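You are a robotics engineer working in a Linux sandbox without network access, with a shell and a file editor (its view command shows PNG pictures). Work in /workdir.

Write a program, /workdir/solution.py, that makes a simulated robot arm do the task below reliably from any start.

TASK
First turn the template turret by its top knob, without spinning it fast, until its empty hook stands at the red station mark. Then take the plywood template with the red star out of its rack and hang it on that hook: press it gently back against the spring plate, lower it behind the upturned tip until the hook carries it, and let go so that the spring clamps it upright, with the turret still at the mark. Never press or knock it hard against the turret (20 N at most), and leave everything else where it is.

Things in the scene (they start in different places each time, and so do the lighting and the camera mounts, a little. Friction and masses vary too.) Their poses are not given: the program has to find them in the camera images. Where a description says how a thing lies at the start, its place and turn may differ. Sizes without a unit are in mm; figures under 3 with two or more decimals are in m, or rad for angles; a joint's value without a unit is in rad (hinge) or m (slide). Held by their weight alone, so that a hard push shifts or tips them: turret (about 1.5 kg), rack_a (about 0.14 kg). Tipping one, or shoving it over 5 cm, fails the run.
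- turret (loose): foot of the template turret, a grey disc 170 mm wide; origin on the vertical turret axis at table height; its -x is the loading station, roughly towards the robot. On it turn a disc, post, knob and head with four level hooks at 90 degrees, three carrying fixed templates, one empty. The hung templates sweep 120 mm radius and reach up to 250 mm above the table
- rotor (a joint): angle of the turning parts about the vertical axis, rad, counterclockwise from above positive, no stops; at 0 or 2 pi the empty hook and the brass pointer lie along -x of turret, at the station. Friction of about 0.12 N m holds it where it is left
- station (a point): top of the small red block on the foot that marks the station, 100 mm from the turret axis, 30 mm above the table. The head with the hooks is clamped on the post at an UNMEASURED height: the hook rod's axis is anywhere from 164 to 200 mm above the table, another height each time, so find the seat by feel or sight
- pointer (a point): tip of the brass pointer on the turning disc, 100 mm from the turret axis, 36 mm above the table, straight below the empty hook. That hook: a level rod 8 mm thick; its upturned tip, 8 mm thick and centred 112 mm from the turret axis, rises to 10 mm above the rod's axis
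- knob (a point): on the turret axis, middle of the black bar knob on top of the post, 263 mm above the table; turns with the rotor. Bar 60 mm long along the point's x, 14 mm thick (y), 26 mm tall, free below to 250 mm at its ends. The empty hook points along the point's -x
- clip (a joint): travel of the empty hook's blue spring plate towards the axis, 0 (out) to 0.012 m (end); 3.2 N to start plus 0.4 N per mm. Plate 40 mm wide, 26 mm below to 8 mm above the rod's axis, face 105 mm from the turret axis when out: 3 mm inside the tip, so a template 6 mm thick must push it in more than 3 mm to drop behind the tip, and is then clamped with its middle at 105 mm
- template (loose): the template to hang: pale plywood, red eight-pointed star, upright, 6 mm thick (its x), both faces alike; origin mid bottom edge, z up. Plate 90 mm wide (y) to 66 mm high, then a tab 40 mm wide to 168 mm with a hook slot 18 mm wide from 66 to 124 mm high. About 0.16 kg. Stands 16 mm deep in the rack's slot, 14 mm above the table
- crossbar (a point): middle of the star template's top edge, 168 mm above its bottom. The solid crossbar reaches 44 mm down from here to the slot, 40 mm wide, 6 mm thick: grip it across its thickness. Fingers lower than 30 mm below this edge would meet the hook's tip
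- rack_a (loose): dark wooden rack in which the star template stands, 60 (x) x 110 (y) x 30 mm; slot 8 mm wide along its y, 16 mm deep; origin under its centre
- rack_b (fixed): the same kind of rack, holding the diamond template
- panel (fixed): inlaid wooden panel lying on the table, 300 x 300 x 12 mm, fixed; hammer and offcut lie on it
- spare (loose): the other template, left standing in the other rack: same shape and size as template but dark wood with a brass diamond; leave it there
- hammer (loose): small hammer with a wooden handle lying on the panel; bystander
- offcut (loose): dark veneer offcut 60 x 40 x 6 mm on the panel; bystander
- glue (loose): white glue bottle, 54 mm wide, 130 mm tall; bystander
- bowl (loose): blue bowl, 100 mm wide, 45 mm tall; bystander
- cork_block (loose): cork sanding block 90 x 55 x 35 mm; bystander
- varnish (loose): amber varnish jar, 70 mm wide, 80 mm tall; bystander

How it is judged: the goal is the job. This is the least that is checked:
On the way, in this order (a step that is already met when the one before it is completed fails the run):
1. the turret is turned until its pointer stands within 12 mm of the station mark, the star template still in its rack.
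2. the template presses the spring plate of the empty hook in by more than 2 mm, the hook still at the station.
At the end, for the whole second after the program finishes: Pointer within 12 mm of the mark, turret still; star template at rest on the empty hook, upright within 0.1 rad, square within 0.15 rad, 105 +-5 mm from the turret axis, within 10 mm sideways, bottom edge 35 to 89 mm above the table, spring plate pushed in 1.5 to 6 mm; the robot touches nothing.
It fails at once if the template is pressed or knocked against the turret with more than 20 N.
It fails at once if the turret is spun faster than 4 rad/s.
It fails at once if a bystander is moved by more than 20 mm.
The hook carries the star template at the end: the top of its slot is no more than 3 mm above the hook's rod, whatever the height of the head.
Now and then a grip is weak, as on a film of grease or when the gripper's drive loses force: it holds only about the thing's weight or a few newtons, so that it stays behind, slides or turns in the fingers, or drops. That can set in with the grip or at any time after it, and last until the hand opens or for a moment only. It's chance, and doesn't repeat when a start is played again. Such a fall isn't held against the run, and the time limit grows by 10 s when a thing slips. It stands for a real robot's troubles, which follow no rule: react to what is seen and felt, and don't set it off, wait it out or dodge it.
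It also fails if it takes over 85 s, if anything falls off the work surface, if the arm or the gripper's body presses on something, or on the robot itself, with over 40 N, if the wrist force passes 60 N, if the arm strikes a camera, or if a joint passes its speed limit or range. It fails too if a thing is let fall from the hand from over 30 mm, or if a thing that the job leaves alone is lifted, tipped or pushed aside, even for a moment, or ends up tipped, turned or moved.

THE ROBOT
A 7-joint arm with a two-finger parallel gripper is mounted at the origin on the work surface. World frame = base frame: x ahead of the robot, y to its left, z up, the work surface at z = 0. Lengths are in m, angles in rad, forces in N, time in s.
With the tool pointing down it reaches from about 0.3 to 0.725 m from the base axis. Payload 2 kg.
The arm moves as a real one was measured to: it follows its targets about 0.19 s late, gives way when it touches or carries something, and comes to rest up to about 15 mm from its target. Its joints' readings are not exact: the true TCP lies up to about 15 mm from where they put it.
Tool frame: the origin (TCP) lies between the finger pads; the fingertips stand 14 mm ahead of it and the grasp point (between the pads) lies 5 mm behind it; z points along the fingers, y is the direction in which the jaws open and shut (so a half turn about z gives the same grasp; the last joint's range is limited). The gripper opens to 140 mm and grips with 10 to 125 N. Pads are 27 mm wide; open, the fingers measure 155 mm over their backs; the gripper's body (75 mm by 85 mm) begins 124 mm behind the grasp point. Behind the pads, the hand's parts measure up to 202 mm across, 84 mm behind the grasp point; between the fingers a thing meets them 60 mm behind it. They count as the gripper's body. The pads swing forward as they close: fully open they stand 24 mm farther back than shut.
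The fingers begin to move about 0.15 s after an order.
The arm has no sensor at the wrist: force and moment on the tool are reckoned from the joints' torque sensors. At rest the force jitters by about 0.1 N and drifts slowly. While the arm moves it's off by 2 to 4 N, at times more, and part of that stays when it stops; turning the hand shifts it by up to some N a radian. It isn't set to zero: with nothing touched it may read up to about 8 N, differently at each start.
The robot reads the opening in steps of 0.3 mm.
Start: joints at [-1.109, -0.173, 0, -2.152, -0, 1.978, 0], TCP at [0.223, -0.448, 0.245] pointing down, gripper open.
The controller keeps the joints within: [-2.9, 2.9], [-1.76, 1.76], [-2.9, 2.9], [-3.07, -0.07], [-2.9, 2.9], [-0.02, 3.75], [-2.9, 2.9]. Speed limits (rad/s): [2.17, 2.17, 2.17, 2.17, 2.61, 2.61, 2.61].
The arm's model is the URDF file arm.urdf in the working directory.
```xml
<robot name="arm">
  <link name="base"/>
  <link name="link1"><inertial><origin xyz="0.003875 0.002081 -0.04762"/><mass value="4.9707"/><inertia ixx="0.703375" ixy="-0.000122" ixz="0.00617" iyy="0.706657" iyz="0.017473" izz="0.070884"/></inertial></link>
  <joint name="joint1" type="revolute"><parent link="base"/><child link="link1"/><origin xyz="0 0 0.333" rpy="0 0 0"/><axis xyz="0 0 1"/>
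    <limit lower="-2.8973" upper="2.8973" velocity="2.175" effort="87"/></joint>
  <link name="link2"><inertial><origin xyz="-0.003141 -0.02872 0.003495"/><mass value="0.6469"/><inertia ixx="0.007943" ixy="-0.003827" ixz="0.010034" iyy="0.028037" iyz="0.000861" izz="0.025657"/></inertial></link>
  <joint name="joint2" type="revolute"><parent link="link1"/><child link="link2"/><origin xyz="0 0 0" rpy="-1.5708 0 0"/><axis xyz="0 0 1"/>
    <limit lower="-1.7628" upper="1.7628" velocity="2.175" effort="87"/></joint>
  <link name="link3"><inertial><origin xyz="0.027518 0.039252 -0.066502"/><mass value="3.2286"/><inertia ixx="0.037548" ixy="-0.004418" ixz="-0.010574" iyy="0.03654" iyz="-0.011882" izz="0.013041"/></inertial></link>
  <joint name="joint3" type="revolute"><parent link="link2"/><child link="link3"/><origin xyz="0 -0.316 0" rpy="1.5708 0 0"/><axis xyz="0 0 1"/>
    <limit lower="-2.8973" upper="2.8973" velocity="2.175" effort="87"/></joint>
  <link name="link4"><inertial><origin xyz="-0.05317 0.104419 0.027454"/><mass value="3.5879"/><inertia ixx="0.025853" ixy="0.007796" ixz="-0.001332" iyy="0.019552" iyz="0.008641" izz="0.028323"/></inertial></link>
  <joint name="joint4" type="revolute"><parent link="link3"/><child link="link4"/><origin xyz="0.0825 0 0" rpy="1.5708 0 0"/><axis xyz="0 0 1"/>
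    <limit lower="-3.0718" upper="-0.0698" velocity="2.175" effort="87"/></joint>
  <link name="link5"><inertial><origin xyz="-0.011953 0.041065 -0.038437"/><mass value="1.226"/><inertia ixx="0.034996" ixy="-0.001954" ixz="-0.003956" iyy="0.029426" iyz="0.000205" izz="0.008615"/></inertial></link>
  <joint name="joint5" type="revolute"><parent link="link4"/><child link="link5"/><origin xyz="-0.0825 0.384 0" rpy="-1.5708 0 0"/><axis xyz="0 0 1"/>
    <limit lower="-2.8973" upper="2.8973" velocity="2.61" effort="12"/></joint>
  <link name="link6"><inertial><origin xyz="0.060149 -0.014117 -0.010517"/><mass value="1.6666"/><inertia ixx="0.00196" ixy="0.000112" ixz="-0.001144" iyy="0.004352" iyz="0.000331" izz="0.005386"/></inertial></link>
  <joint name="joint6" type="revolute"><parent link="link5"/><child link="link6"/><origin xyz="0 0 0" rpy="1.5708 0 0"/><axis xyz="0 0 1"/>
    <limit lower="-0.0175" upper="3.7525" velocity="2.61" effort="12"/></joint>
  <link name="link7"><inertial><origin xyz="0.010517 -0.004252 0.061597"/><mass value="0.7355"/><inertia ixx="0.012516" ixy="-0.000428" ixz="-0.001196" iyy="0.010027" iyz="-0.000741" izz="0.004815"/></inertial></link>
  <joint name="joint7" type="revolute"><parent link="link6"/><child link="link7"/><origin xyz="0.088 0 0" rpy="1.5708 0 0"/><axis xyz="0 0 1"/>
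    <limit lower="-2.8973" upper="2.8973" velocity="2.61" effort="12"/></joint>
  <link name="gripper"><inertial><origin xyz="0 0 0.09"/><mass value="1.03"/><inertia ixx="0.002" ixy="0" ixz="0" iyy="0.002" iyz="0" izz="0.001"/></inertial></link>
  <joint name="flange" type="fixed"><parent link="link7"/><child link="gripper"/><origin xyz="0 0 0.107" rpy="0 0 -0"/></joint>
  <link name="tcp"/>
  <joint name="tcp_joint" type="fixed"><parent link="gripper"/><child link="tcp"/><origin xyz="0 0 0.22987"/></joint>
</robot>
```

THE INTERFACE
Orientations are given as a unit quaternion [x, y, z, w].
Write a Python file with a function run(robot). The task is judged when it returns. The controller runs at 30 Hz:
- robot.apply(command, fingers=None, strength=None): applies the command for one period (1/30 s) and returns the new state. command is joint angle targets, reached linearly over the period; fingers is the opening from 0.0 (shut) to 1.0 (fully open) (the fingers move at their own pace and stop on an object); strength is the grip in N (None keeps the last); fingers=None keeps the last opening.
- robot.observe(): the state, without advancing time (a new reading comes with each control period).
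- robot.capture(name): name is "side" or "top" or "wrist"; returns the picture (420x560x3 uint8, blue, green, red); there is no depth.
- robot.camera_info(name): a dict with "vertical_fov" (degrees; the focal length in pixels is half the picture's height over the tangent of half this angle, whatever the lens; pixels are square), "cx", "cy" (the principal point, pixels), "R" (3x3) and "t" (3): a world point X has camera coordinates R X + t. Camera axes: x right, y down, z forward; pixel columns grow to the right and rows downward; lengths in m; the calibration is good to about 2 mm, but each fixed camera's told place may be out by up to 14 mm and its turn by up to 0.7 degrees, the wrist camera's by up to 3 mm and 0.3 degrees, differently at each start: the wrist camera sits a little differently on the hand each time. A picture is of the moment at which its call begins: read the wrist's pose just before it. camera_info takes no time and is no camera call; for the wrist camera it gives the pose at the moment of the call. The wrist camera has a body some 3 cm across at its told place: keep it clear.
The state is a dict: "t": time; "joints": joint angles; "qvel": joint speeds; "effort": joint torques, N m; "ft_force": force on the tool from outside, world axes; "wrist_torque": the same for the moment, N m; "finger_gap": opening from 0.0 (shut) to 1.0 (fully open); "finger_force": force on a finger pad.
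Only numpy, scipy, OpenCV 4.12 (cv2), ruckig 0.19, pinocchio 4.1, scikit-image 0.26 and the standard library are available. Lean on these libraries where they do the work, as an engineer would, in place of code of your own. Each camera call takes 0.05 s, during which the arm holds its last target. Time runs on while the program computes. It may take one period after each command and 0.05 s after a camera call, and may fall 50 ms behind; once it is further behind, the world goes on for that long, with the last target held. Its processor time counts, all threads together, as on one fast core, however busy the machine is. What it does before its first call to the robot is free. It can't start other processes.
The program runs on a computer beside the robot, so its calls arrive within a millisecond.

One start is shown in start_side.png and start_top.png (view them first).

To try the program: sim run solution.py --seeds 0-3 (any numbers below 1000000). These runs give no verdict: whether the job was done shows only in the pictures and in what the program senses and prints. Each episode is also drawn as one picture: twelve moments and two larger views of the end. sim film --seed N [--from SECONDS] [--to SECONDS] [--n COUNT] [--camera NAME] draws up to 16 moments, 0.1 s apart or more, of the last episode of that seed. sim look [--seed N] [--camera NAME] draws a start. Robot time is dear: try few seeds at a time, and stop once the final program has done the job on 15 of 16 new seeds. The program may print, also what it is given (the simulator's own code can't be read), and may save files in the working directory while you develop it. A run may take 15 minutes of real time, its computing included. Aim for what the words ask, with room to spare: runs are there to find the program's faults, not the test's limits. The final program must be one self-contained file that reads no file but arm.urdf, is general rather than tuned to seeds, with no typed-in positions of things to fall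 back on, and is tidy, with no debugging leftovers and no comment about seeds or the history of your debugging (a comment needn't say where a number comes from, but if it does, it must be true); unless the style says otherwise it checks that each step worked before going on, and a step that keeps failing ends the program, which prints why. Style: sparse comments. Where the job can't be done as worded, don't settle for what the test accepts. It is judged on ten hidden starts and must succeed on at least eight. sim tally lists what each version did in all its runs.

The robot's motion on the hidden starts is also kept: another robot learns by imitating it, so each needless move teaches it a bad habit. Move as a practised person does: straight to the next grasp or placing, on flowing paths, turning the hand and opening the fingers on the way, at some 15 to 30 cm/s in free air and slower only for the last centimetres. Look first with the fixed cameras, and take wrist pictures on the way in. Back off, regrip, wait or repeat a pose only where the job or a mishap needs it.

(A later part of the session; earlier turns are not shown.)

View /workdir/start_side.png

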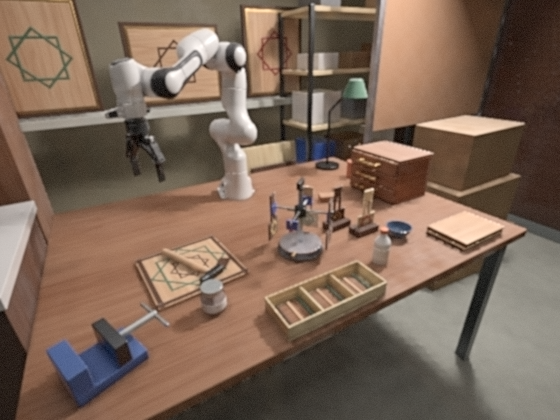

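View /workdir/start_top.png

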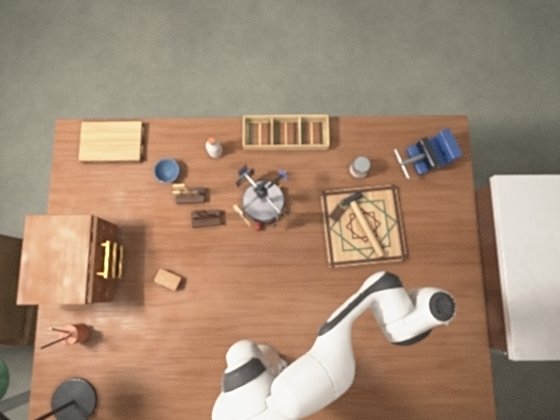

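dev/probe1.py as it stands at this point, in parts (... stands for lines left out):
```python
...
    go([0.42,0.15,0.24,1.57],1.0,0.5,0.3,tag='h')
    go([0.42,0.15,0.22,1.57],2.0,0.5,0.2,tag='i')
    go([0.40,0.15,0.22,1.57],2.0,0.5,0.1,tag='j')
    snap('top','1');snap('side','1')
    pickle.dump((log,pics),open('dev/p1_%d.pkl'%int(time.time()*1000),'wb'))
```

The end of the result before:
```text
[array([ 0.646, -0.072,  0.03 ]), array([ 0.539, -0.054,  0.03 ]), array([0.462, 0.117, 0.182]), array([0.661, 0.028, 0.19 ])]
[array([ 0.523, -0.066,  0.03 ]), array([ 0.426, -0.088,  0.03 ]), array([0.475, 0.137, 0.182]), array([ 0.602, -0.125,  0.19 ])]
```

```bash
cd /workdir; python - <<'E'
s=open('dev/probe1.py').read()
a=s.index("    X,Y=0.6"); b=s.index("    snap('top','1')")
s=s[:a]+'''    X,Y,U,V,A,B=(0.646,-0.072,0.462,0.117,-0.17,1.87) if robot.camera_info('top')['t'][0]<-0.05 else (0.523,-0.066,0.475,0.137,0.22,1.57)
    go([0.38,-0.27,0.38,-0.6],1.3,0.3,tag='a')
    go([X,Y,0.40,A],1.5,1.0,tag='b',mid=True)
    go([X,Y,0.33,A],0.8,0.7,0.4,tag='c')
    go([X,Y,0.33,A+1.57],1.5,0.7,tag='d')
    x,y=X-0.16*np.cos(A),Y-0.16*np.sin(A)
    go([x,y,0.33,A+1.57],1.0,0.5,0.0,tag='e')
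    go([x,y,0.25,A+1.57],1.0,0.5,0.04,tag='f')
    go([U,V,0.32,B],1.2,0.5,0.3,tag='g')
    go([U,V,0.25,B],1.0,0.5,0.3,tag='h')
    go([U,V,0.235,B],1.5,0.5,0.2,tag='i')
    go([U-.02,V,0.235,B],1.5,0.5,0.1,tag='j')
'''+s[b:]
open('dev/probe1.py','w').write(s)
E
sim run dev/probe1.py --seeds 0-1
cat > dev/v1.py <<'E'
import pickle,glob,numpy as np,cv2,sys
sys.path.insert(0,'dev'); from probe1 import *
np.set_printoptions(precision=4,suppress=True,linewidth=200)
for k,p in enumerate(sorted(glob.glob('dev/p1_*'))):
    log,pics=pickle.load(open(p,'rb'))
    W=[x for x in pics if x['n']=='wrist'][1:]
    ims=[cv2.putText(x['im'].copy(),x['tag'],(5,20),0,.7,(0,255,0),2) for x in W]
    cv2.imwrite(f'dev/w{k}.png',np.vstack([np.hstack(ims[i:i+3]) for i in range(0,12,3)]))
    for r,q,st in log[::6]:
        T=fk(st['joints']); print('%.2f'%st['t'],r,((T.translation-r[:3])*1e3).round(1),((st['joints']-q)*1e3).round(0),st['ft_force'].round(1),'%.3f'%st['finger_gap'])
E
python dev/v1.py
```

View /workdir/dev/w0.png

View /workdir/dev/w1.png

```text
seed 0: ran (20.15 s)
  peaks (forces smoothed over 0.04 s; joint_speed as a share of its limit): {'wrist_N': 2.05, 'joint_speed': 0.72}
seed 1: ran (20.15 s)
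  peaks (forces smoothed over 0.04 s; joint_speed as a share of its limit): {'wrist_N': 2.27, 'joint_speed': 0.72}
seed 0 drawn, picture: /workdir/pics/film_4_0.png
seed 1 drawn, picture: /workdir/pics/film_4_1.png
2 run
0.18 [ 0.2229 -0.4479  0.2456 -1.1089] [-0. -0. -0.] [-0. -1.  0. -1.  0.  1. -0.] [ 2.3  1.9 -3.1] 0.999
0.38 [ 0.2297 -0.4402  0.2514 -1.0869] [-6.7 -7.7 -5.8] [-19.  14.   0.  -1.   0.  15.   3.] [ 2.   1.7 -3.1] 0.999
0.58 [ 0.2559 -0.4106  0.2738 -1.0022] [-24.6 -32.2 -26.8] [-77.  60.   1.  -7.   0.  68.  11.] [-0.9  0.1 -5.9] 0.999
0.78 [ 0.2977 -0.3632  0.3095 -0.8667] [-36.5 -50.2 -45. ] [-126.   77.    3.  -37.    0.  109.   17.] [-1.7  2.2 -5.6] 0.999
0.98 [ 0.3408 -0.3143  0.3465 -0.7269] [-33.6 -49.1 -43.5] [-133.   38.    9.  -74.    0.  111.   18.] [ 0.3  1.8 -5.1] 0.999
1.18 [ 0.3703 -0.281   0.3717 -0.6315] [-20.8 -30.  -28.8] [-90.  -8.  12. -84.   0.  85.  17.] [-1.4  3.  -4.1] 0.999
1.38 [ 0.3798 -0.2702  0.3798 -0.6006] [ -4.7  -7.3 -11.5] [-31. -20.  12. -52.   0.  48.  18.] [-2.5  2.9 -4.5] 0.999
1.58 [ 0.38 -0.27  0.38 -0.6 ] [ 1.5  1.8 -3.2] [ -7. -20.  12. -31.   0.  30.  18.] [-2.7  2.4 -4.5] 0.999
1.83 [ 0.38 -0.27  0.38 -0.6 ] [ 1.   1.  -4.2] [ -7. -17.  11. -30.   0.  28.  17.] [-1.9  2.7 -4.7] 0.999
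2.03 [ 0.3878 -0.2642  0.3806 -0.5874] [-6.6 -4.9 -5.4] [-27. -25.  10. -41.   0.  30.  10.] [-1.8  3.1 -4.7] 0.999
2.23 [ 0.4196 -0.2406  0.383  -0.5361] [-31.  -23.3  -6.6] [-86. -62.  10. -83.   0.  36. -17.] [-5.6  1.7 -5.6] 0.999
2.43 [ 0.4748 -0.1994  0.3871 -0.4467] [-55.6 -39.7  -7.4] [-131. -127.   10. -157.    0.   52.  -45.] [-6.4  0.4 -4.6] 0.999
2.63 [ 0.5405 -0.1505  0.3921 -0.3406] [-67.9 -44.5  -7.3] [-130. -195.   10. -249.    0.   81.  -34.] [-4.2 -0.2 -4.9] 0.999
2.88 [ 0.5986 -0.1073  0.3964 -0.2466] [-52.5 -27.7  -6.7] [ -75. -200.   10. -283.    0.  107.   -6.] [-5.2  0.4 -4.4] 0.999
3.13 [ 0.6348 -0.0804  0.3992 -0.1882] [-33.5 -14.5  -5.7] [ -41. -164.   10. -253.    0.  105.    1.] [-4.8 -1.2 -5.1] 0.999
3.33 [ 0.6458 -0.0722  0.4    -0.1704] [-16.4  -3.7  -6.7] [ -18. -103.   10. -174.    0.   80.    4.] [-6.8  0.2 -3.6] 0.999
3.53 [ 0.646 -0.072  0.4   -0.17 ] [-3.7  1.  -6.5] [ -9. -42.  10. -83.   0.  47.   5.] [-8.9  1.3 -3.5] 0.999
3.73 [ 0.646 -0.072  0.4   -0.17 ] [-0.5  0.4 -5.1] [ -9. -25.  10. -53.   0.  34.   4.] [-8.8  1.  -5.1] 0.999
3.93 [ 0.646 -0.072  0.4   -0.17 ] [-0.1  0.4 -3.5] [ -9. -22.  10. -45.   0.  30.   5.] [-8.8  0.7 -5.1] 0.999
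4.13 [ 0.646 -0.072  0.4   -0.17 ] [-0.1  0.4 -3.1] [ -9. -22.  10. -44.   0.  30.   5.] [-8.6  0.8 -5. ] 0.999
4.33 [ 0.646 -0.072  0.4   -0.17 ] [ 0.   0.4 -3.3] [ -9. -21.  10. -43.   0.  30.   5.] [-8.5  0.9 -5.1] 0.999
4.58 [ 0.646  -0.072   0.3975 -0.17  ] [ 0.1  0.4 -0.9] [ -9. -16.  10. -28.   0.  20.   5.] [-8.6  0.9 -5.1] 0.999
4.78 [ 0.646  -0.072   0.3757 -0.17  ] [-0.1  0.4 19.3] [ -9.  22.  10.  84.   0. -57.   4.] [-8.1  0.6 -3.4] 0.691
4.98 [ 0.646  -0.072   0.3447 -0.17  ] [ 4.3 -0.  31. ] [  -9.   55.   10.  163.    0. -109.    4.] [-7.9 -0.1 -2.5] 0.401
5.18 [ 0.646  -0.072   0.3304 -0.17  ] [ 9.8 -0.5 10.4] [ -9.  62.  10. 120.   0. -67.   4.] [-8.1 -1.4 -2.3] 0.401
5.38 [ 0.646 -0.072  0.33  -0.17 ] [ 7.9 -0.2 -6.4] [ -9.  53.  10.  64.   0. -29.   5.] [-6.   0.5 -3. ] 0.401
5.58 [ 0.646 -0.072  0.33  -0.17 ] [ 5.   0.1 -4.1] [ -9.  38.  10.  49.   0. -25.   4.] [-5.8 -0.4 -4.5] 0.401
5.78 [ 0.646 -0.072  0.33  -0.17 ] [ 3.5  0.3 -1.5] [ -9.  30.  10.  43.   0. -25.   5.] [-5.5 -0.4 -4.9] 0.401
6.03 [ 0.646  -0.072   0.33   -0.1698] [ 3.1  0.4 -2.3] [ -9.  29.  10.  39.   0. -23.   5.] [-5.4 -0.2 -4.6] 0.401
6.23 [ 0.646  -0.072   0.33   -0.1238] [ 3.1  0.4 -2.6] [ -9.  29.  10.  39.   0. -23.  51.] [-5.4 -0.1 -4.6] 0.401
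6.43 [ 0.646  -0.072   0.33    0.0635] [ 3.1  0.4 -2.6] [ -9.  29.  10.  39.   0. -23. 182.] [-5.5 -0.2 -4. ] 0.401
6.63 [ 0.646  -0.072   0.33    0.3897] [ 3.2  0.3 -2.6] [ -9.  29.  10.  39.   0. -22. 317.] [-7.1 -0.9 -3.7] 0.401
6.83 [ 0.646  -0.072   0.33    0.7772] [ 3.3  0.3 -2.5] [ -9.  29.  10.  39.   0. -22. 386.] [-8.8 -3.  -5.6] 0.401
7.03 [ 0.646  -0.072   0.33    1.1204] [ 3.3  0.3 -2.5] [ -9.  29.  10.  39.   0. -22. 358.] [-8.7 -7.5 -5.7] 0.401
7.23 [ 0.646  -0.072   0.33    1.3336] [ 3.3  0.3 -2.5] [ -9.  29.  10.  39.   0. -22. 244.] [-6.6 -7.8 -4.8] 0.401
7.43 [ 0.646  -0.072   0.33    1.3987] [ 3.2  0.3 -2.7] [ -9.  29.  10.  39.   0. -22. 104.] [ -5.5 -12.3  -5.3] 0.401
7.63 [ 0.646 -0.072  0.33   1.4  ] [ 3.1  0.3 -2.8] [ -9.  29.  10.  38.   0. -22.  32.] [ -4.  -11.2  -5.2] 0.401
7.83 [ 0.646 -0.072  0.33   1.4  ] [ 3.1  0.4 -2.8] [ -9.  29.  10.  38.   0. -22.  19.] [ -3.6 -11.   -5.2] 0.401
8.03 [ 0.646 -0.072  0.33   1.4  ] [ 3.1  0.4 -2.8] [ -9.  29.  10.  38.   0. -22.  17.] [ -3.4 -11.1  -5.2] 0.401
8.28 [ 0.6459 -0.072   0.33    1.4   ] [ 3.2  0.3 -2.8] [ -9.  29.  10.  39.   0. -22.  16.] [ -3.4 -11.1  -5.2] 0.401
8.48 [ 0.6323 -0.0697  0.33    1.4   ] [16.3 -1.9 -2.9] [-10.  81.  10. 112.   0. -45.  15.] [ -2.7 -11.3  -4.9] 0.271
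8.68 [ 0.5866 -0.0618  0.33    1.4   ] [52.3 -8.4 -4.3] [-14. 206.  10. 273.   0. -82.  10.] [ -2.6 -11.9  -5.1] 0.000
8.88 [ 0.5296 -0.052   0.33    1.4   ] [ 74.  -11.7  -1.9] [-17. 268.  10. 332.   0. -85.   3.] [ -3.6 -10.9  -4.9] 0.000
9.08 [ 0.4939 -0.0459  0.33    1.4   ] [54.6 -8.1  4.8] [-16. 202.  10. 244.   0. -70.  -2.] [ -7.5 -13.4  -3.8] 0.000
9.28 [ 0.4883 -0.0449  0.33    1.4   ] [16.3 -2.7  7. ] [-12.  77.  10. 105.   0. -52.  -3.] [ -6.6 -11.9  -1.4] 0.000
9.48 [ 0.4883 -0.0449  0.33    1.4   ] [ 1.6 -1.3  3.5] [-12.  26.  10.  40.   0. -33.  -3.] [ -5.  -12.1  -3.6] 0.000
9.68 [ 0.4883 -0.0449  0.33    1.4   ] [ 0.5 -1.2 -0.5] [-12.  23.  10.  26.   0. -24.  -3.] [ -5.9 -13.   -2.9] 0.000
9.93 [ 0.4883 -0.0449  0.3285  1.4   ] [ 0.5 -1.2  0.4] [-12.  23.  10.  29.   0. -26.  -3.] [ -6.  -13.3  -2.5] 0.000
10.13 [ 0.4883 -0.0449  0.3132  1.4   ] [ 1.2 -1.3 13.8] [-12.  22.  10.  62.   0. -58.  -3.] [ -5.6 -12.3  -1.5] 0.040
10.33 [ 0.4883 -0.0449  0.285   1.4   ] [ 2.2 -1.4 27.6] [-12.  17.  10.  92.   0. -89.  -3.] [ -5.5 -12.9  -1.2] 0.040
10.53 [ 0.4883 -0.0449  0.2597  1.4   ] [ 1.1 -1.4 25.6] [-12.   8.  10.  77.   0. -83.  -3.] [ -6.9 -11.4  -2.7] 0.040
10.73 [ 0.4883 -0.0449  0.2502  1.4   ] [-1.1 -1.2  9.7] [-12.   8.  10.  37.   0. -45.  -3.] [ -6.2 -11.7  -2. ] 0.040
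10.93 [ 0.4883 -0.0449  0.25    1.4   ] [-2.5 -1.1 -0.2] [-12.  11.  10.  14.   0. -22.  -3.] [ -6.7 -11.1  -1.8] 0.040
11.13 [ 0.4883 -0.0449  0.25    1.4   ] [-2.  -1.1 -0.4] [-12.  11.  10.  14.   0. -20.  -3.] [ -6.8 -11.3  -1.9] 0.040
11.38 [ 0.4883 -0.0449  0.25    1.4001] [-1.9 -1.2 -0.4] [-12.  11.  10.  14.   0. -19.  -3.] [ -7.2 -11.3  -2. ] 0.040
11.58 [ 0.4869 -0.0362  0.2538  1.4253] [-0.5 -9.7 -4.2] [-29.  19.  10.  13.   0. -10.   5.] [ -7.  -11.6  -2.2] 0.170
11.78 [ 0.4817 -0.004   0.2677  1.5188] [  5.7 -32.6 -17.4] [-76.  45.  10.   4.   0.  25.  30.] [ -5.5 -14.6  -4.3] 0.299
11.98 [0.4738 0.0445 0.2886 1.6594] [ 13.4 -46.7 -29.1] [-108.   50.   10.  -23.    0.   68.   48.] [ -4.4 -15.5  -5.9] 0.299
12.18 [0.4665 0.0894 0.3081 1.7899] [ 12.3 -40.  -27.3] [-96.  25.  10. -45.   0.  70.  55.] [ -4.5 -13.9  -6.6] 0.299
12.38 [0.4626 0.1135 0.3185 1.8599] [  6.9 -18.7 -16.2] [-51.   3.  10. -40.   0.  49.  47.] [ -5.8 -13.9  -2.7] 0.299
12.58 [0.462 0.117 0.32  1.87 ] [ 3.  -0.2 -7.1] [-12.  -0.  10. -20.   0.  29.  31.] [ -1.6 -13.1  -4.4] 0.299
12.78 [0.462 0.117 0.32  1.87 ] [ 2.5  1.2 -5.7] [ -8.  -0.   9. -17.   0.  25.  19.] [ -1.5 -13.4  -4.8] 0.299
12.98 [0.462 0.117 0.32  1.87 ] [ 2.5  0.5 -5.8] [ -8.  -0.   8. -17.   0.  25.  16.] [ -1.4 -13.5  -4.6] 0.299
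13.23 [0.462  0.117  0.3187 1.87  ] [ 2.5  0.5 -4.4] [ -8.  -0.   8. -13.   0.  21.  15.] [ -1.3 -13.4  -4.5] 0.299
13.43 [0.462  0.117  0.3053 1.87  ] [2.5 0.5 8.9] [ -8.  -1.   8.  20.   0. -13.  15.] [ -1.5 -13.4  -4.2] 0.299
13.63 [0.462  0.117  0.2806 1.87  ] [-0.5 -0.3 25.8] [ -8.  -4.   8.  63.   0. -71.  15.] [ -1.7 -15.1  -2.4] 0.299
13.83 [0.462  0.117  0.2585 1.87  ] [-1.  -0.4 24.1] [ -8.  -3.   8.  61.   0. -74.  15.] [ -2.5 -14.2  -2.6] 0.299
14.03 [0.462  0.117  0.2502 1.87  ] [-1.6 -0.6  8.5] [ -8.   6.   8.  32.   0. -42.  15.] [ -3.9 -12.1  -3. ] 0.299
14.23 [0.462 0.117 0.25  1.87 ] [-2.4 -0.8 -0.3] [ -8.  10.   8.  14.   0. -22.  15.] [ -4.5 -12.7  -2.2] 0.299
14.43 [0.462 0.117 0.25  1.87 ] [-2.  -0.7 -0.3] [ -8.  10.   8.  13.   0. -20.  15.] [ -4.3 -13.1  -2.2] 0.299
14.68 [0.462 0.117 0.25  1.87 ] [-2.  -0.7 -0.3] [ -8.  10.   8.  13.   0. -20.  15.] [ -4.4 -13.   -2.2] 0.299
14.88 [0.462  0.117  0.2496 1.87  ] [-2.  -0.7  0.1] [ -8.  10.   8.  14.   0. -21.  15.] [ -4.4 -13.1  -2.2] 0.203
15.08 [0.462  0.117  0.2478 1.87  ] [-1.8 -0.7  2. ] [ -8.   9.   8.  18.   0. -25.  15.] [ -4.6 -13.1  -2.3] 0.200
15.28 [0.462  0.117  0.2447 1.87  ] [-1.6 -0.6  4.2] [ -8.   7.   8.  21.   0. -29.  15.] [ -4.5 -13.5  -1.9] 0.200
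15.48 [0.462 0.117 0.241 1.87 ] [-1.9 -0.7  5.1] [ -8.   5.   8.  21.   0. -31.  15.] [ -5.  -13.7  -2.1] 0.200
15.68 [0.462  0.117  0.2377 1.87  ] [-2.4 -0.8  5. ] [ -8.   3.   8.  19.   0. -30.  15.] [ -3.1 -13.7  -2.6] 0.200
15.88 [0.462  0.117  0.2356 1.87  ] [-2.7 -0.9  3.9] [ -8.   2.   8.  15.   0. -27.  15.] [ -3.6 -13.2  -2.6] 0.200
16.08 [0.462 0.117 0.235 1.87 ] [-2.7 -0.9  2.5] [ -8.   3.   8.  13.   0. -23.  15.] [ -3.5 -12.6  -2.8] 0.200
16.28 [0.462 0.117 0.235 1.87 ] [-2.8 -0.9  1.9] [ -8.   3.   8.  11.   0. -22.  15.] [ -3.8 -12.6  -2.6] 0.200
16.48 [0.462 0.117 0.235 1.87 ] [-2.7 -0.9  1.9] [ -8.   3.   8.  11.   0. -22.  15.] [ -3.8 -12.7  -2.6] 0.200
16.73 [0.462 0.117 0.235 1.87 ] [-2.7 -0.9  1.9] [ -8.   3.   8.  11.   0. -22.  15.] [ -3.8 -12.6  -2.6] 0.200
16.93 [0.4614 0.117  0.235  1.87  ] [-2.1 -0.9  1.9] [ -8.   5.   8.  13.   0. -22.  15.] [ -3.7 -12.7  -2.6] 0.104
17.13 [0.459 0.117 0.235 1.87 ] [ 0.  -1.   1.6] [ -9.  12.   8.  20.   0. -22.  14.] [ -3.6 -12.6  -2.3] 0.099
17.33 [0.4549 0.117  0.235  1.87  ] [ 3.2 -1.2  0.5] [-11.  24.   8.  30.   0. -22.  12.] [ -3.2 -13.   -2.9] 0.099
17.53 [0.4499 0.117  0.235  1.87  ] [ 6.2 -1.6 -1.5] [-14.  39.   8.  40.   0. -22.   9.] [ -3.3 -14.7  -4.1] 0.099
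17.73 [0.4456 0.117  0.235  1.87  ] [ 7.3 -1.6 -2.8] [-14.  46.   8.  43.   0. -22.   7.] [ -3.7 -14.1  -5.3] 0.099
17.93 [0.4428 0.117  0.235  1.87  ] [ 6.  -1.6 -2.5] [-14.  41.   8.  39.   0. -21.   5.] [ -3.  -13.6  -5.4] 0.099
18.13 [0.442 0.117 0.235 1.87 ] [ 3.8 -1.7 -2. ] [-13.  33.   8.  32.   0. -21.   5.] [ -2.1 -13.3  -4.8] 0.099
18.33 [0.442 0.117 0.235 1.87 ] [ 2.4 -2.  -1.9] [-12.  29.   8.  28.   0. -21.   5.] [ -2.1 -14.   -5.2] 0.099
18.53 [0.442 0.117 0.235 1.87 ] [ 2.2 -2.  -2. ] [-12.  28.   8.  27.   0. -21.   5.] [ -2.  -14.1  -4.7] 0.099
0.18 [ 0.2229 -0.4479  0.2456 -1.1089] [-0. -0. -0.] [-0. -1.  0. -1.  0.  1.  0.] [-0.4 -3.5 -0.9] 0.999
0.38 [ 0.2297 -0.4402  0.2514 -1.0869] [-6.7 -7.7 -5.8] [-19.  14.   0.  -1.   0.  15.   3.] [-0.7 -3.7 -1.1] 0.999
0.58 [ 0.2559 -0.4106  0.2738 -1.0022] [-24.6 -32.2 -26.8] [-77.  60.   1.  -7.   0.  68.  11.] [-1.9 -5.8 -2. ] 0.999
0.78 [ 0.2977 -0.3632  0.3095 -0.8667] [-36.5 -50.2 -45. ] [-126.   77.    3.  -37.    0.  109.   17.] [-2.  -3.1 -3.8] 0.999
0.98 [ 0.3408 -0.3143  0.3465 -0.7269] [-33.6 -49.1 -43.5] [-133.   38.    9.  -74.    0.  111.   18.] [ 0.  -1.9 -0.5] 0.999
1.18 [ 0.3703 -0.281   0.3717 -0.6315] [-20.8 -30.  -28.8] [-90.  -8.  12. -84.   0.  85.  17.] [ 2.   0.2 -0.4] 0.999
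1.38 [ 0.3798 -0.2702  0.3798 -0.6006] [ -4.7  -7.3 -11.5] [-31. -20.  12. -52.   0.  48.  18.] [ 2.  -0.3  1.4] 0.999
1.58 [ 0.38 -0.27  0.38 -0.6 ] [ 1.5  1.8 -3.2] [ -7. -20.  12. -31.   0.  30.  18.] [ 2.  -0.8 -0.1] 0.999
1.83 [ 0.38   -0.27    0.38   -0.5999] [ 1.   1.  -4.2] [ -7. -17.  11. -30.   0.  28.  17.] [ 1.4 -1.   0.2] 0.999
2.03 [ 0.3842 -0.264   0.3806 -0.5759] [-3.1 -5.1 -5.4] [-23. -16.  10. -32.   0.  30.  24.] [ 1.7 -0.7  0.8] 0.999
2.23 [ 0.4013 -0.2397  0.383  -0.4781] [-16.3 -24.1  -7. ] [-73. -20.  10. -41.   0.  34.  42.] [ 0.8 -2.9 -0.7] 0.999
2.43 [ 0.431  -0.1973  0.3871 -0.3077] [-28.2 -40.9  -8.6] [-115.  -38.   10.  -63.    0.   40.   69.] [ 0.  -0.3 -1.1] 0.999
2.63 [ 0.4663 -0.1469  0.3921 -0.1053] [-33.2 -46.   -9.2] [-124.  -69.   10.  -97.    0.   46.   93.] [ 0.9  1.2 -1.2] 0.999
2.88 [ 0.4975 -0.1023  0.3964  0.074 ] [-24.7 -29.2  -7.9] [ -79.  -80.   11. -109.    0.   50.   93.] [ 1.   2.1 -0.8] 0.999
3.13 [ 0.517  -0.0746  0.3992  0.1853] [-15.  -15.4  -6.7] [-45. -64.  11. -93.   0.  47.  61.] [ 1.8  4.2 -0.6] 0.999
3.33 [ 0.5229 -0.0662  0.4     0.2193] [-6.2 -4.5 -6.3] [-21. -40.  11. -65.   0.  41.  41.] [ 0.3  3.9 -1. ] 0.999
3.53 [ 0.523 -0.066  0.4    0.22 ] [-0.2  0.4 -5.6] [-10. -20.  11. -40.   0.  34.  22.] [ 1.2  5.2 -1.2] 0.999
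3.73 [ 0.523 -0.066  0.4    0.22 ] [ 0.7  0.3 -4.9] [-10. -16.  11. -34.   0.  31.  17.] [ 1.2  5.4 -1.9] 0.999
3.93 [ 0.523 -0.066  0.4    0.22 ] [ 0.7  0.3 -4.4] [-10. -16.  11. -32.   0.  30.  16.] [ 1.1  5.9 -2.1] 0.999
4.13 [ 0.523 -0.066  0.4    0.22 ] [ 0.7  0.3 -4.4] [-10. -16.  11. -32.   0.  29.  16.] [ 1.1  5.9 -2.3] 0.999
4.33 [ 0.523 -0.066  0.4    0.22 ] [ 0.7  0.3 -4.4] [-10. -16.  11. -32.   0.  29.  16.] [ 1.1  5.9 -2.3] 0.999
4.58 [ 0.523  -0.066   0.3975  0.22  ] [ 0.7  0.3 -1.9] [-10. -14.  11. -24.   0.  23.  16.] [ 1.   5.9 -2.3] 0.999
4.78 [ 0.523  -0.066   0.3757  0.22  ] [ 0.8  0.3 18.5] [-10.   1.  11.  46.   0. -35.  16.] [ 1.4  6.2 -0.7] 0.691
4.98 [ 0.523  -0.066   0.3447  0.22  ] [ 0.4  0.3 32.8] [-10.  16.  11. 102.   0. -89.  16.] [1.8 3.4 1.8] 0.401
5.18 [ 0.523  -0.066   0.3304  0.22  ] [ 1.6  0.1 15.7] [-10.  20.  11.  64.   0. -56.  16.] [2.3 5.6 1.9] 0.401
5.38 [ 0.523 -0.066  0.33   0.22 ] [ 0.2  0.3 -1.1] [-10.  20.  11.  24.   0. -22.  16.] [2.4 5.8 1.3] 0.401
5.58 [ 0.523 -0.066  0.33   0.22 ] [ 0.6  0.2 -2.1] [-10.  20.  11.  21.   0. -18.  16.] [2.  5.3 2.3] 0.401
5.78 [ 0.523 -0.066  0.33   0.22 ] [ 0.8  0.2 -2.1] [-10.  20.  11.  21.   0. -18.  16.] [1.8 5.3 2.1] 0.401
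6.03 [ 0.523  -0.066   0.33    0.2202] [ 0.8  0.2 -2.1] [-10.  20.  11.  21.   0. -18.  16.] [1.6 5.3 2.2] 0.401
6.23 [ 0.523  -0.066   0.33    0.2662] [ 0.8  0.2 -2.1] [-10.  20.  11.  21.   0. -18.  58.] [1.4 5.5 2.2] 0.401
6.43 [ 0.523  -0.066   0.33    0.4535] [ 0.8  0.2 -2.1] [-10.  20.  11.  21.   0. -18. 183.] [0.6 6.2 1.4] 0.401
6.63 [ 0.523  -0.066   0.33    0.7797] [ 0.8  0.2 -2.1] [-10.  20.  11.  21.   0. -18. 317.] [2.9 6.6 1. ] 0.401
6.83 [ 0.523  -0.066   0.33    1.1672] [ 0.8  0.2 -2.1] [-10.  20.  11.  21.   0. -18. 386.] [0.3 8.7 0.5] 0.401
7.03 [ 0.523  -0.066   0.33    1.5104] [ 0.8  0.1 -2.1] [-10.  20.  10.  21.   0. -18. 357.] [0.  7.4 0.1] 0.401
7.23 [ 0.523  -0.066   0.33    1.7236] [ 0.8  0.1 -2.1] [-10.  20.  10.  21.   0. -18. 243.] [-3.9  6.8  0.5] 0.401
7.43 [ 0.523  -0.066   0.33    1.7887] [ 0.8  0.  -2.1] [-10.  20.  10.  21.   0. -18. 103.] [-6.3  6.7  0.9] 0.401
7.63 [ 0.523 -0.066  0.33   1.79 ] [ 0.8  0.  -2.1] [-10.  20.  10.  21.   0. -18.  32.] [-6.4  7.1  0.9] 0.401
7.83 [ 0.523 -0.066  0.33   1.79 ] [ 0.8  0.  -2.1] [-10.  20.  10.  21.   0. -18.  18.] [-6.2  7.   1.5] 0.401
8.03 [ 0.523 -0.066  0.33   1.79 ] [ 0.8  0.  -2.1] [-10.  20.  10.  21.   0. -18.  16.] [-6.   6.8  1.6] 0.401
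8.28 [ 0.5229 -0.066   0.33    1.79  ] [ 0.8  0.  -2.1] [-10.  20.  10.  21.   0. -18.  16.] [-6.   6.9  1.7] 0.401
8.48 [ 0.5095 -0.069   0.33    1.79  ] [14.3  3.  -2.1] [ -1.  60.  10.  65.   0. -22.  24.] [-5.6  7.   1.8] 0.271
8.68 [ 0.4642 -0.0791  0.33    1.79  ] [49.7 10.8 -3.5] [ 32. 169.   5. 173.   0. -26.  50.] [-3.3  7.5  0.4] 0.000
8.88 [ 0.4077 -0.0918  0.33    1.79  ] [70.  11.5 -2.4] [ 55. 231.  -0. 216.   0. -11.  68.] [-3.7  8.   0.5] 0.000
9.08 [ 0.3724 -0.0997  0.33    1.79  ] [52.   3.4  2.3] [ 43. 177.  -5. 157.   0.  -2.  54.] [-2.4  5.7 -0.8] 0.000
9.28 [ 0.3669 -0.1009  0.33    1.79  ] [17.7 -1.8  4.2] [12. 66. -6. 64.  0. -7. 23.] [-5.5  8.1 -0.4] 0.000
9.48 [ 0.3669 -0.1009  0.33    1.79  ] [4.6 0.1 1.9] [ 8. 21. -6. 22.  0. -7. 18.] [-4.1  7.1 -0.3] 0.000
9.68 [ 0.3669 -0.1009  0.33    1.79  ] [ 2.6  0.7 -0.4] [ 8. 19. -6. 15.  0. -7. 18.] [-3.6  7.6  1. ] 0.000
9.93 [ 0.3669 -0.1009  0.3285  1.79  ] [2.4 0.7 0.9] [  8.  19.  -6.  19.   0. -11.  18.] [-4.2  7.7  1.3] 0.000
10.13 [ 0.3669 -0.1009  0.3132  1.79  ] [ 1.2  1.1 14.2] [  8.  21.  -6.  55.   0. -49.  18.] [-3.9  7.3  2.5] 0.040
10.33 [ 0.3669 -0.1009  0.285   1.79  ] [ 0.8  1.2 28.4] [  8.  19.  -6.  90.   0. -89.  18.] [-4.7  7.2  2.2] 0.040
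10.53 [ 0.3669 -0.1009  0.2597  1.79  ] [ 0.3  1.4 26. ] [  8.  11.  -6.  79.   0. -85.  18.] [-4.5  9.1  1.6] 0.040
10.73 [ 0.3669 -0.1009  0.2502  1.79  ] [-1.8  2.1 10.1] [  8.   9.  -6.  37.   0. -47.  18.] [-3.7  6.9 -0.1] 0.040
10.93 [ 0.3669 -0.1009  0.25    1.79  ] [-3.2  2.5  0.2] [  8.  10.  -6.  13.   0. -23.  18.] [-3.   7.2  0.3] 0.040
11.13 [ 0.3669 -0.1009  0.25    1.79  ] [-2.8  2.4 -0. ] [  8.  10.  -6.  12.   0. -21.  18.] [-3.1  7.6  0.2] 0.040
11.38 [ 0.3669 -0.1009  0.25    1.79  ] [-2.7  2.3 -0. ] [  8.  10.  -6.  12.   0. -21.  17.] [-3.1  7.4  0.3] 0.040
11.58 [ 0.3727 -0.0881  0.2538  1.7782] [ -8.5 -10.4  -3.8] [-28.   3.  -6.  -3.   0. -12. -31.] [-3.   7.2  0.3] 0.170
11.78 [ 0.3942 -0.0408  0.2677  1.7344] [-26.5 -48.  -16.6] [-131.  -35.   -4.  -66.    0.   15. -176.] [-5.7  3.5 -3. ] 0.299
11.98 [0.4265 0.0304 0.2886 1.6686] [-35.5 -72.2 -23.8] [-177. -113.   -1. -156.    0.   52. -250.] [-5.9  3.6 -1.4] 0.299
12.18 [0.4566 0.0964 0.3081 1.6075] [-33.9 -64.1 -19.9] [-134. -162.    3. -203.    0.   73. -209.] [-5.1  6.3 -2. ] 0.299
12.38 [0.4727 0.1319 0.3185 1.5747] [-22.8 -33.9 -10.6] [ -61. -127.    3. -159.    0.   66. -113.] [-5.1  7.  -1. ] 0.299
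12.58 [0.475 0.137 0.32  1.57 ] [-6.6 -5.5 -5.2] [-10. -49.   3. -69.   0.  44. -35.] [-5.1  9.2  1.5] 0.299
12.78 [0.475 0.137 0.32  1.57 ] [ 0.4 -0.9 -5.9] [ -5. -14.   3. -33.   0.  33. -20.] [-7.1  8.6  1.5] 0.299
12.98 [0.475 0.137 0.32  1.57 ] [ 0.8 -0.8 -5.3] [ -5. -11.   3. -27.   0.  29. -18.] [-6.4  8.3  1. ] 0.299
13.23 [0.475  0.137  0.3187 1.57  ] [ 0.9 -0.8 -3.4] [ -5. -11.   3. -22.   0.  24. -18.] [-6.4  8.3  0.9] 0.299
13.43 [0.475  0.137  0.3053 1.57  ] [ 0.9 -0.8  9.5] [ -5. -11.   3.  11.   0. -10. -18.] [-6.2  8.4  1.7] 0.299
13.63 [0.475  0.137  0.2806 1.57  ] [-0.8 -1.3 25.7] [ -5.  -7.   3.  59.   0. -68. -18.] [-4.6  8.1  2.5] 0.299
13.83 [0.475  0.137  0.2585 1.57  ] [-0.4 -1.2 23.9] [ -5.  -3.   3.  61.   0. -73. -18.] [-3.3  9.  -0.5] 0.299
14.03 [0.475  0.137  0.2502 1.57  ] [-0.9 -1.4  8.4] [ -5.   6.   3.  32.   0. -40. -18.] [-4.4  8.5 -0.5] 0.299
14.23 [0.475 0.137 0.25  1.57 ] [-1.8 -1.6 -0.3] [ -5.  10.   3.  14.   0. -21. -18.] [-3.5  9.   0.3] 0.299
14.43 [0.475 0.137 0.25  1.57 ] [-1.4 -1.5 -0.3] [ -5.  10.   3.  14.   0. -19. -18.] [-4.1  8.8  0.2] 0.299
14.68 [0.475 0.137 0.25  1.57 ] [-1.3 -1.5 -0.3] [ -5.  10.   3.  14.   0. -19. -18.] [-4.2  8.8  0.2] 0.299
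14.88 [0.475  0.137  0.2496 1.57  ] [-1.3 -1.5  0.1] [ -5.  10.   3.  14.   0. -20. -18.] [-4.2  8.9  0.2] 0.203
15.08 [0.475  0.137  0.2478 1.57  ] [-1.2 -1.4  2. ] [ -5.   9.   3.  18.   0. -24. -18.] [-4.3  8.6  0.2] 0.200
15.28 [0.475  0.137  0.2447 1.57  ] [-1.  -1.4  4.2] [ -5.   7.   3.  22.   0. -29. -18.] [-4.5  8.8 -0.1] 0.200
15.48 [0.475 0.137 0.241 1.57 ] [-1.3 -1.5  5.1] [ -5.   5.   3.  21.   0. -30. -18.] [-3.9  8.1  0.5] 0.200
15.68 [0.475  0.137  0.2377 1.57  ] [-1.8 -1.6  5. ] [ -5.   3.   3.  19.   0. -29. -18.] [-4.3  8.1 -0.3] 0.200
15.88 [0.475  0.137  0.2356 1.57  ] [-2.1 -1.7  4. ] [ -5.   2.   3.  15.   0. -26. -18.] [-5.3  8.2 -0.4] 0.200
16.08 [0.475 0.137 0.235 1.57 ] [-2.2 -1.7  2.5] [ -5.   3.   3.  13.   0. -23. -18.] [-5.9  7.6 -0.1] 0.200
16.28 [0.475 0.137 0.235 1.57 ] [-2.2 -1.7  2. ] [ -5.   3.   3.  11.   0. -21. -18.] [-6.1  7.6  0.1] 0.200
16.48 [0.475 0.137 0.235 1.57 ] [-2.2 -1.7  2. ] [ -5.   3.   3.  11.   0. -21. -18.] [-6.1  7.5  0.1] 0.200
16.73 [0.475 0.137 0.235 1.57 ] [-2.2 -1.7  2. ] [ -5.   3.   3.  11.   0. -21. -18.] [-6.1  7.5  0.2] 0.200
16.93 [0.4744 0.137  0.235  1.57  ] [-1.6 -1.7  2. ] [ -5.   5.   3.  13.   0. -21. -18.] [-6.2  7.5  0.1] 0.104
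17.13 [0.472 0.137 0.235 1.57 ] [ 0.6 -1.8  1.7] [ -7.  12.   3.  20.   0. -21. -19.] [-6.2  7.8  0.4] 0.099
17.33 [0.4679 0.137  0.235  1.57  ] [ 3.7 -2.1  0.5] [ -9.  24.   3.  30.   0. -22. -21.] [-5.6  8.  -0. ] 0.099
17.53 [0.4629 0.137  0.235  1.57  ] [ 6.8 -2.6 -1.5] [-12.  38.   3.  40.   0. -23. -23.] [-4.6  8.  -0.1] 0.099
17.73 [0.4586 0.137  0.235  1.57  ] [ 8.1 -3.2 -2.8] [-14.  45.   3.  45.   0. -23. -24.] [-4.2  8.7 -0.8] 0.099
17.93 [0.4558 0.137  0.235  1.57  ] [ 6.7 -3.2 -2.4] [-13.  41.   3.  41.   0. -23. -24.] [-4.1  9.4 -0.4] 0.099
18.13 [0.455 0.137 0.235 1.57 ] [ 4.3 -3.2 -1.9] [-12.  33.   3.  33.   0. -23. -22.] [-4.   8.7 -0.8] 0.099
18.33 [0.455 0.137 0.235 1.57 ] [ 3.1 -3.4 -1.8] [-12.  28.   3.  29.   0. -22. -22.] [-3.9  7.9 -0.4] 0.099
18.53 [0.455 0.137 0.235 1.57 ] [ 2.9 -3.5 -2. ] [-12.  28.   3.  28.   0. -22. -22.] [-4.1  8.  -0.2] 0.099
```

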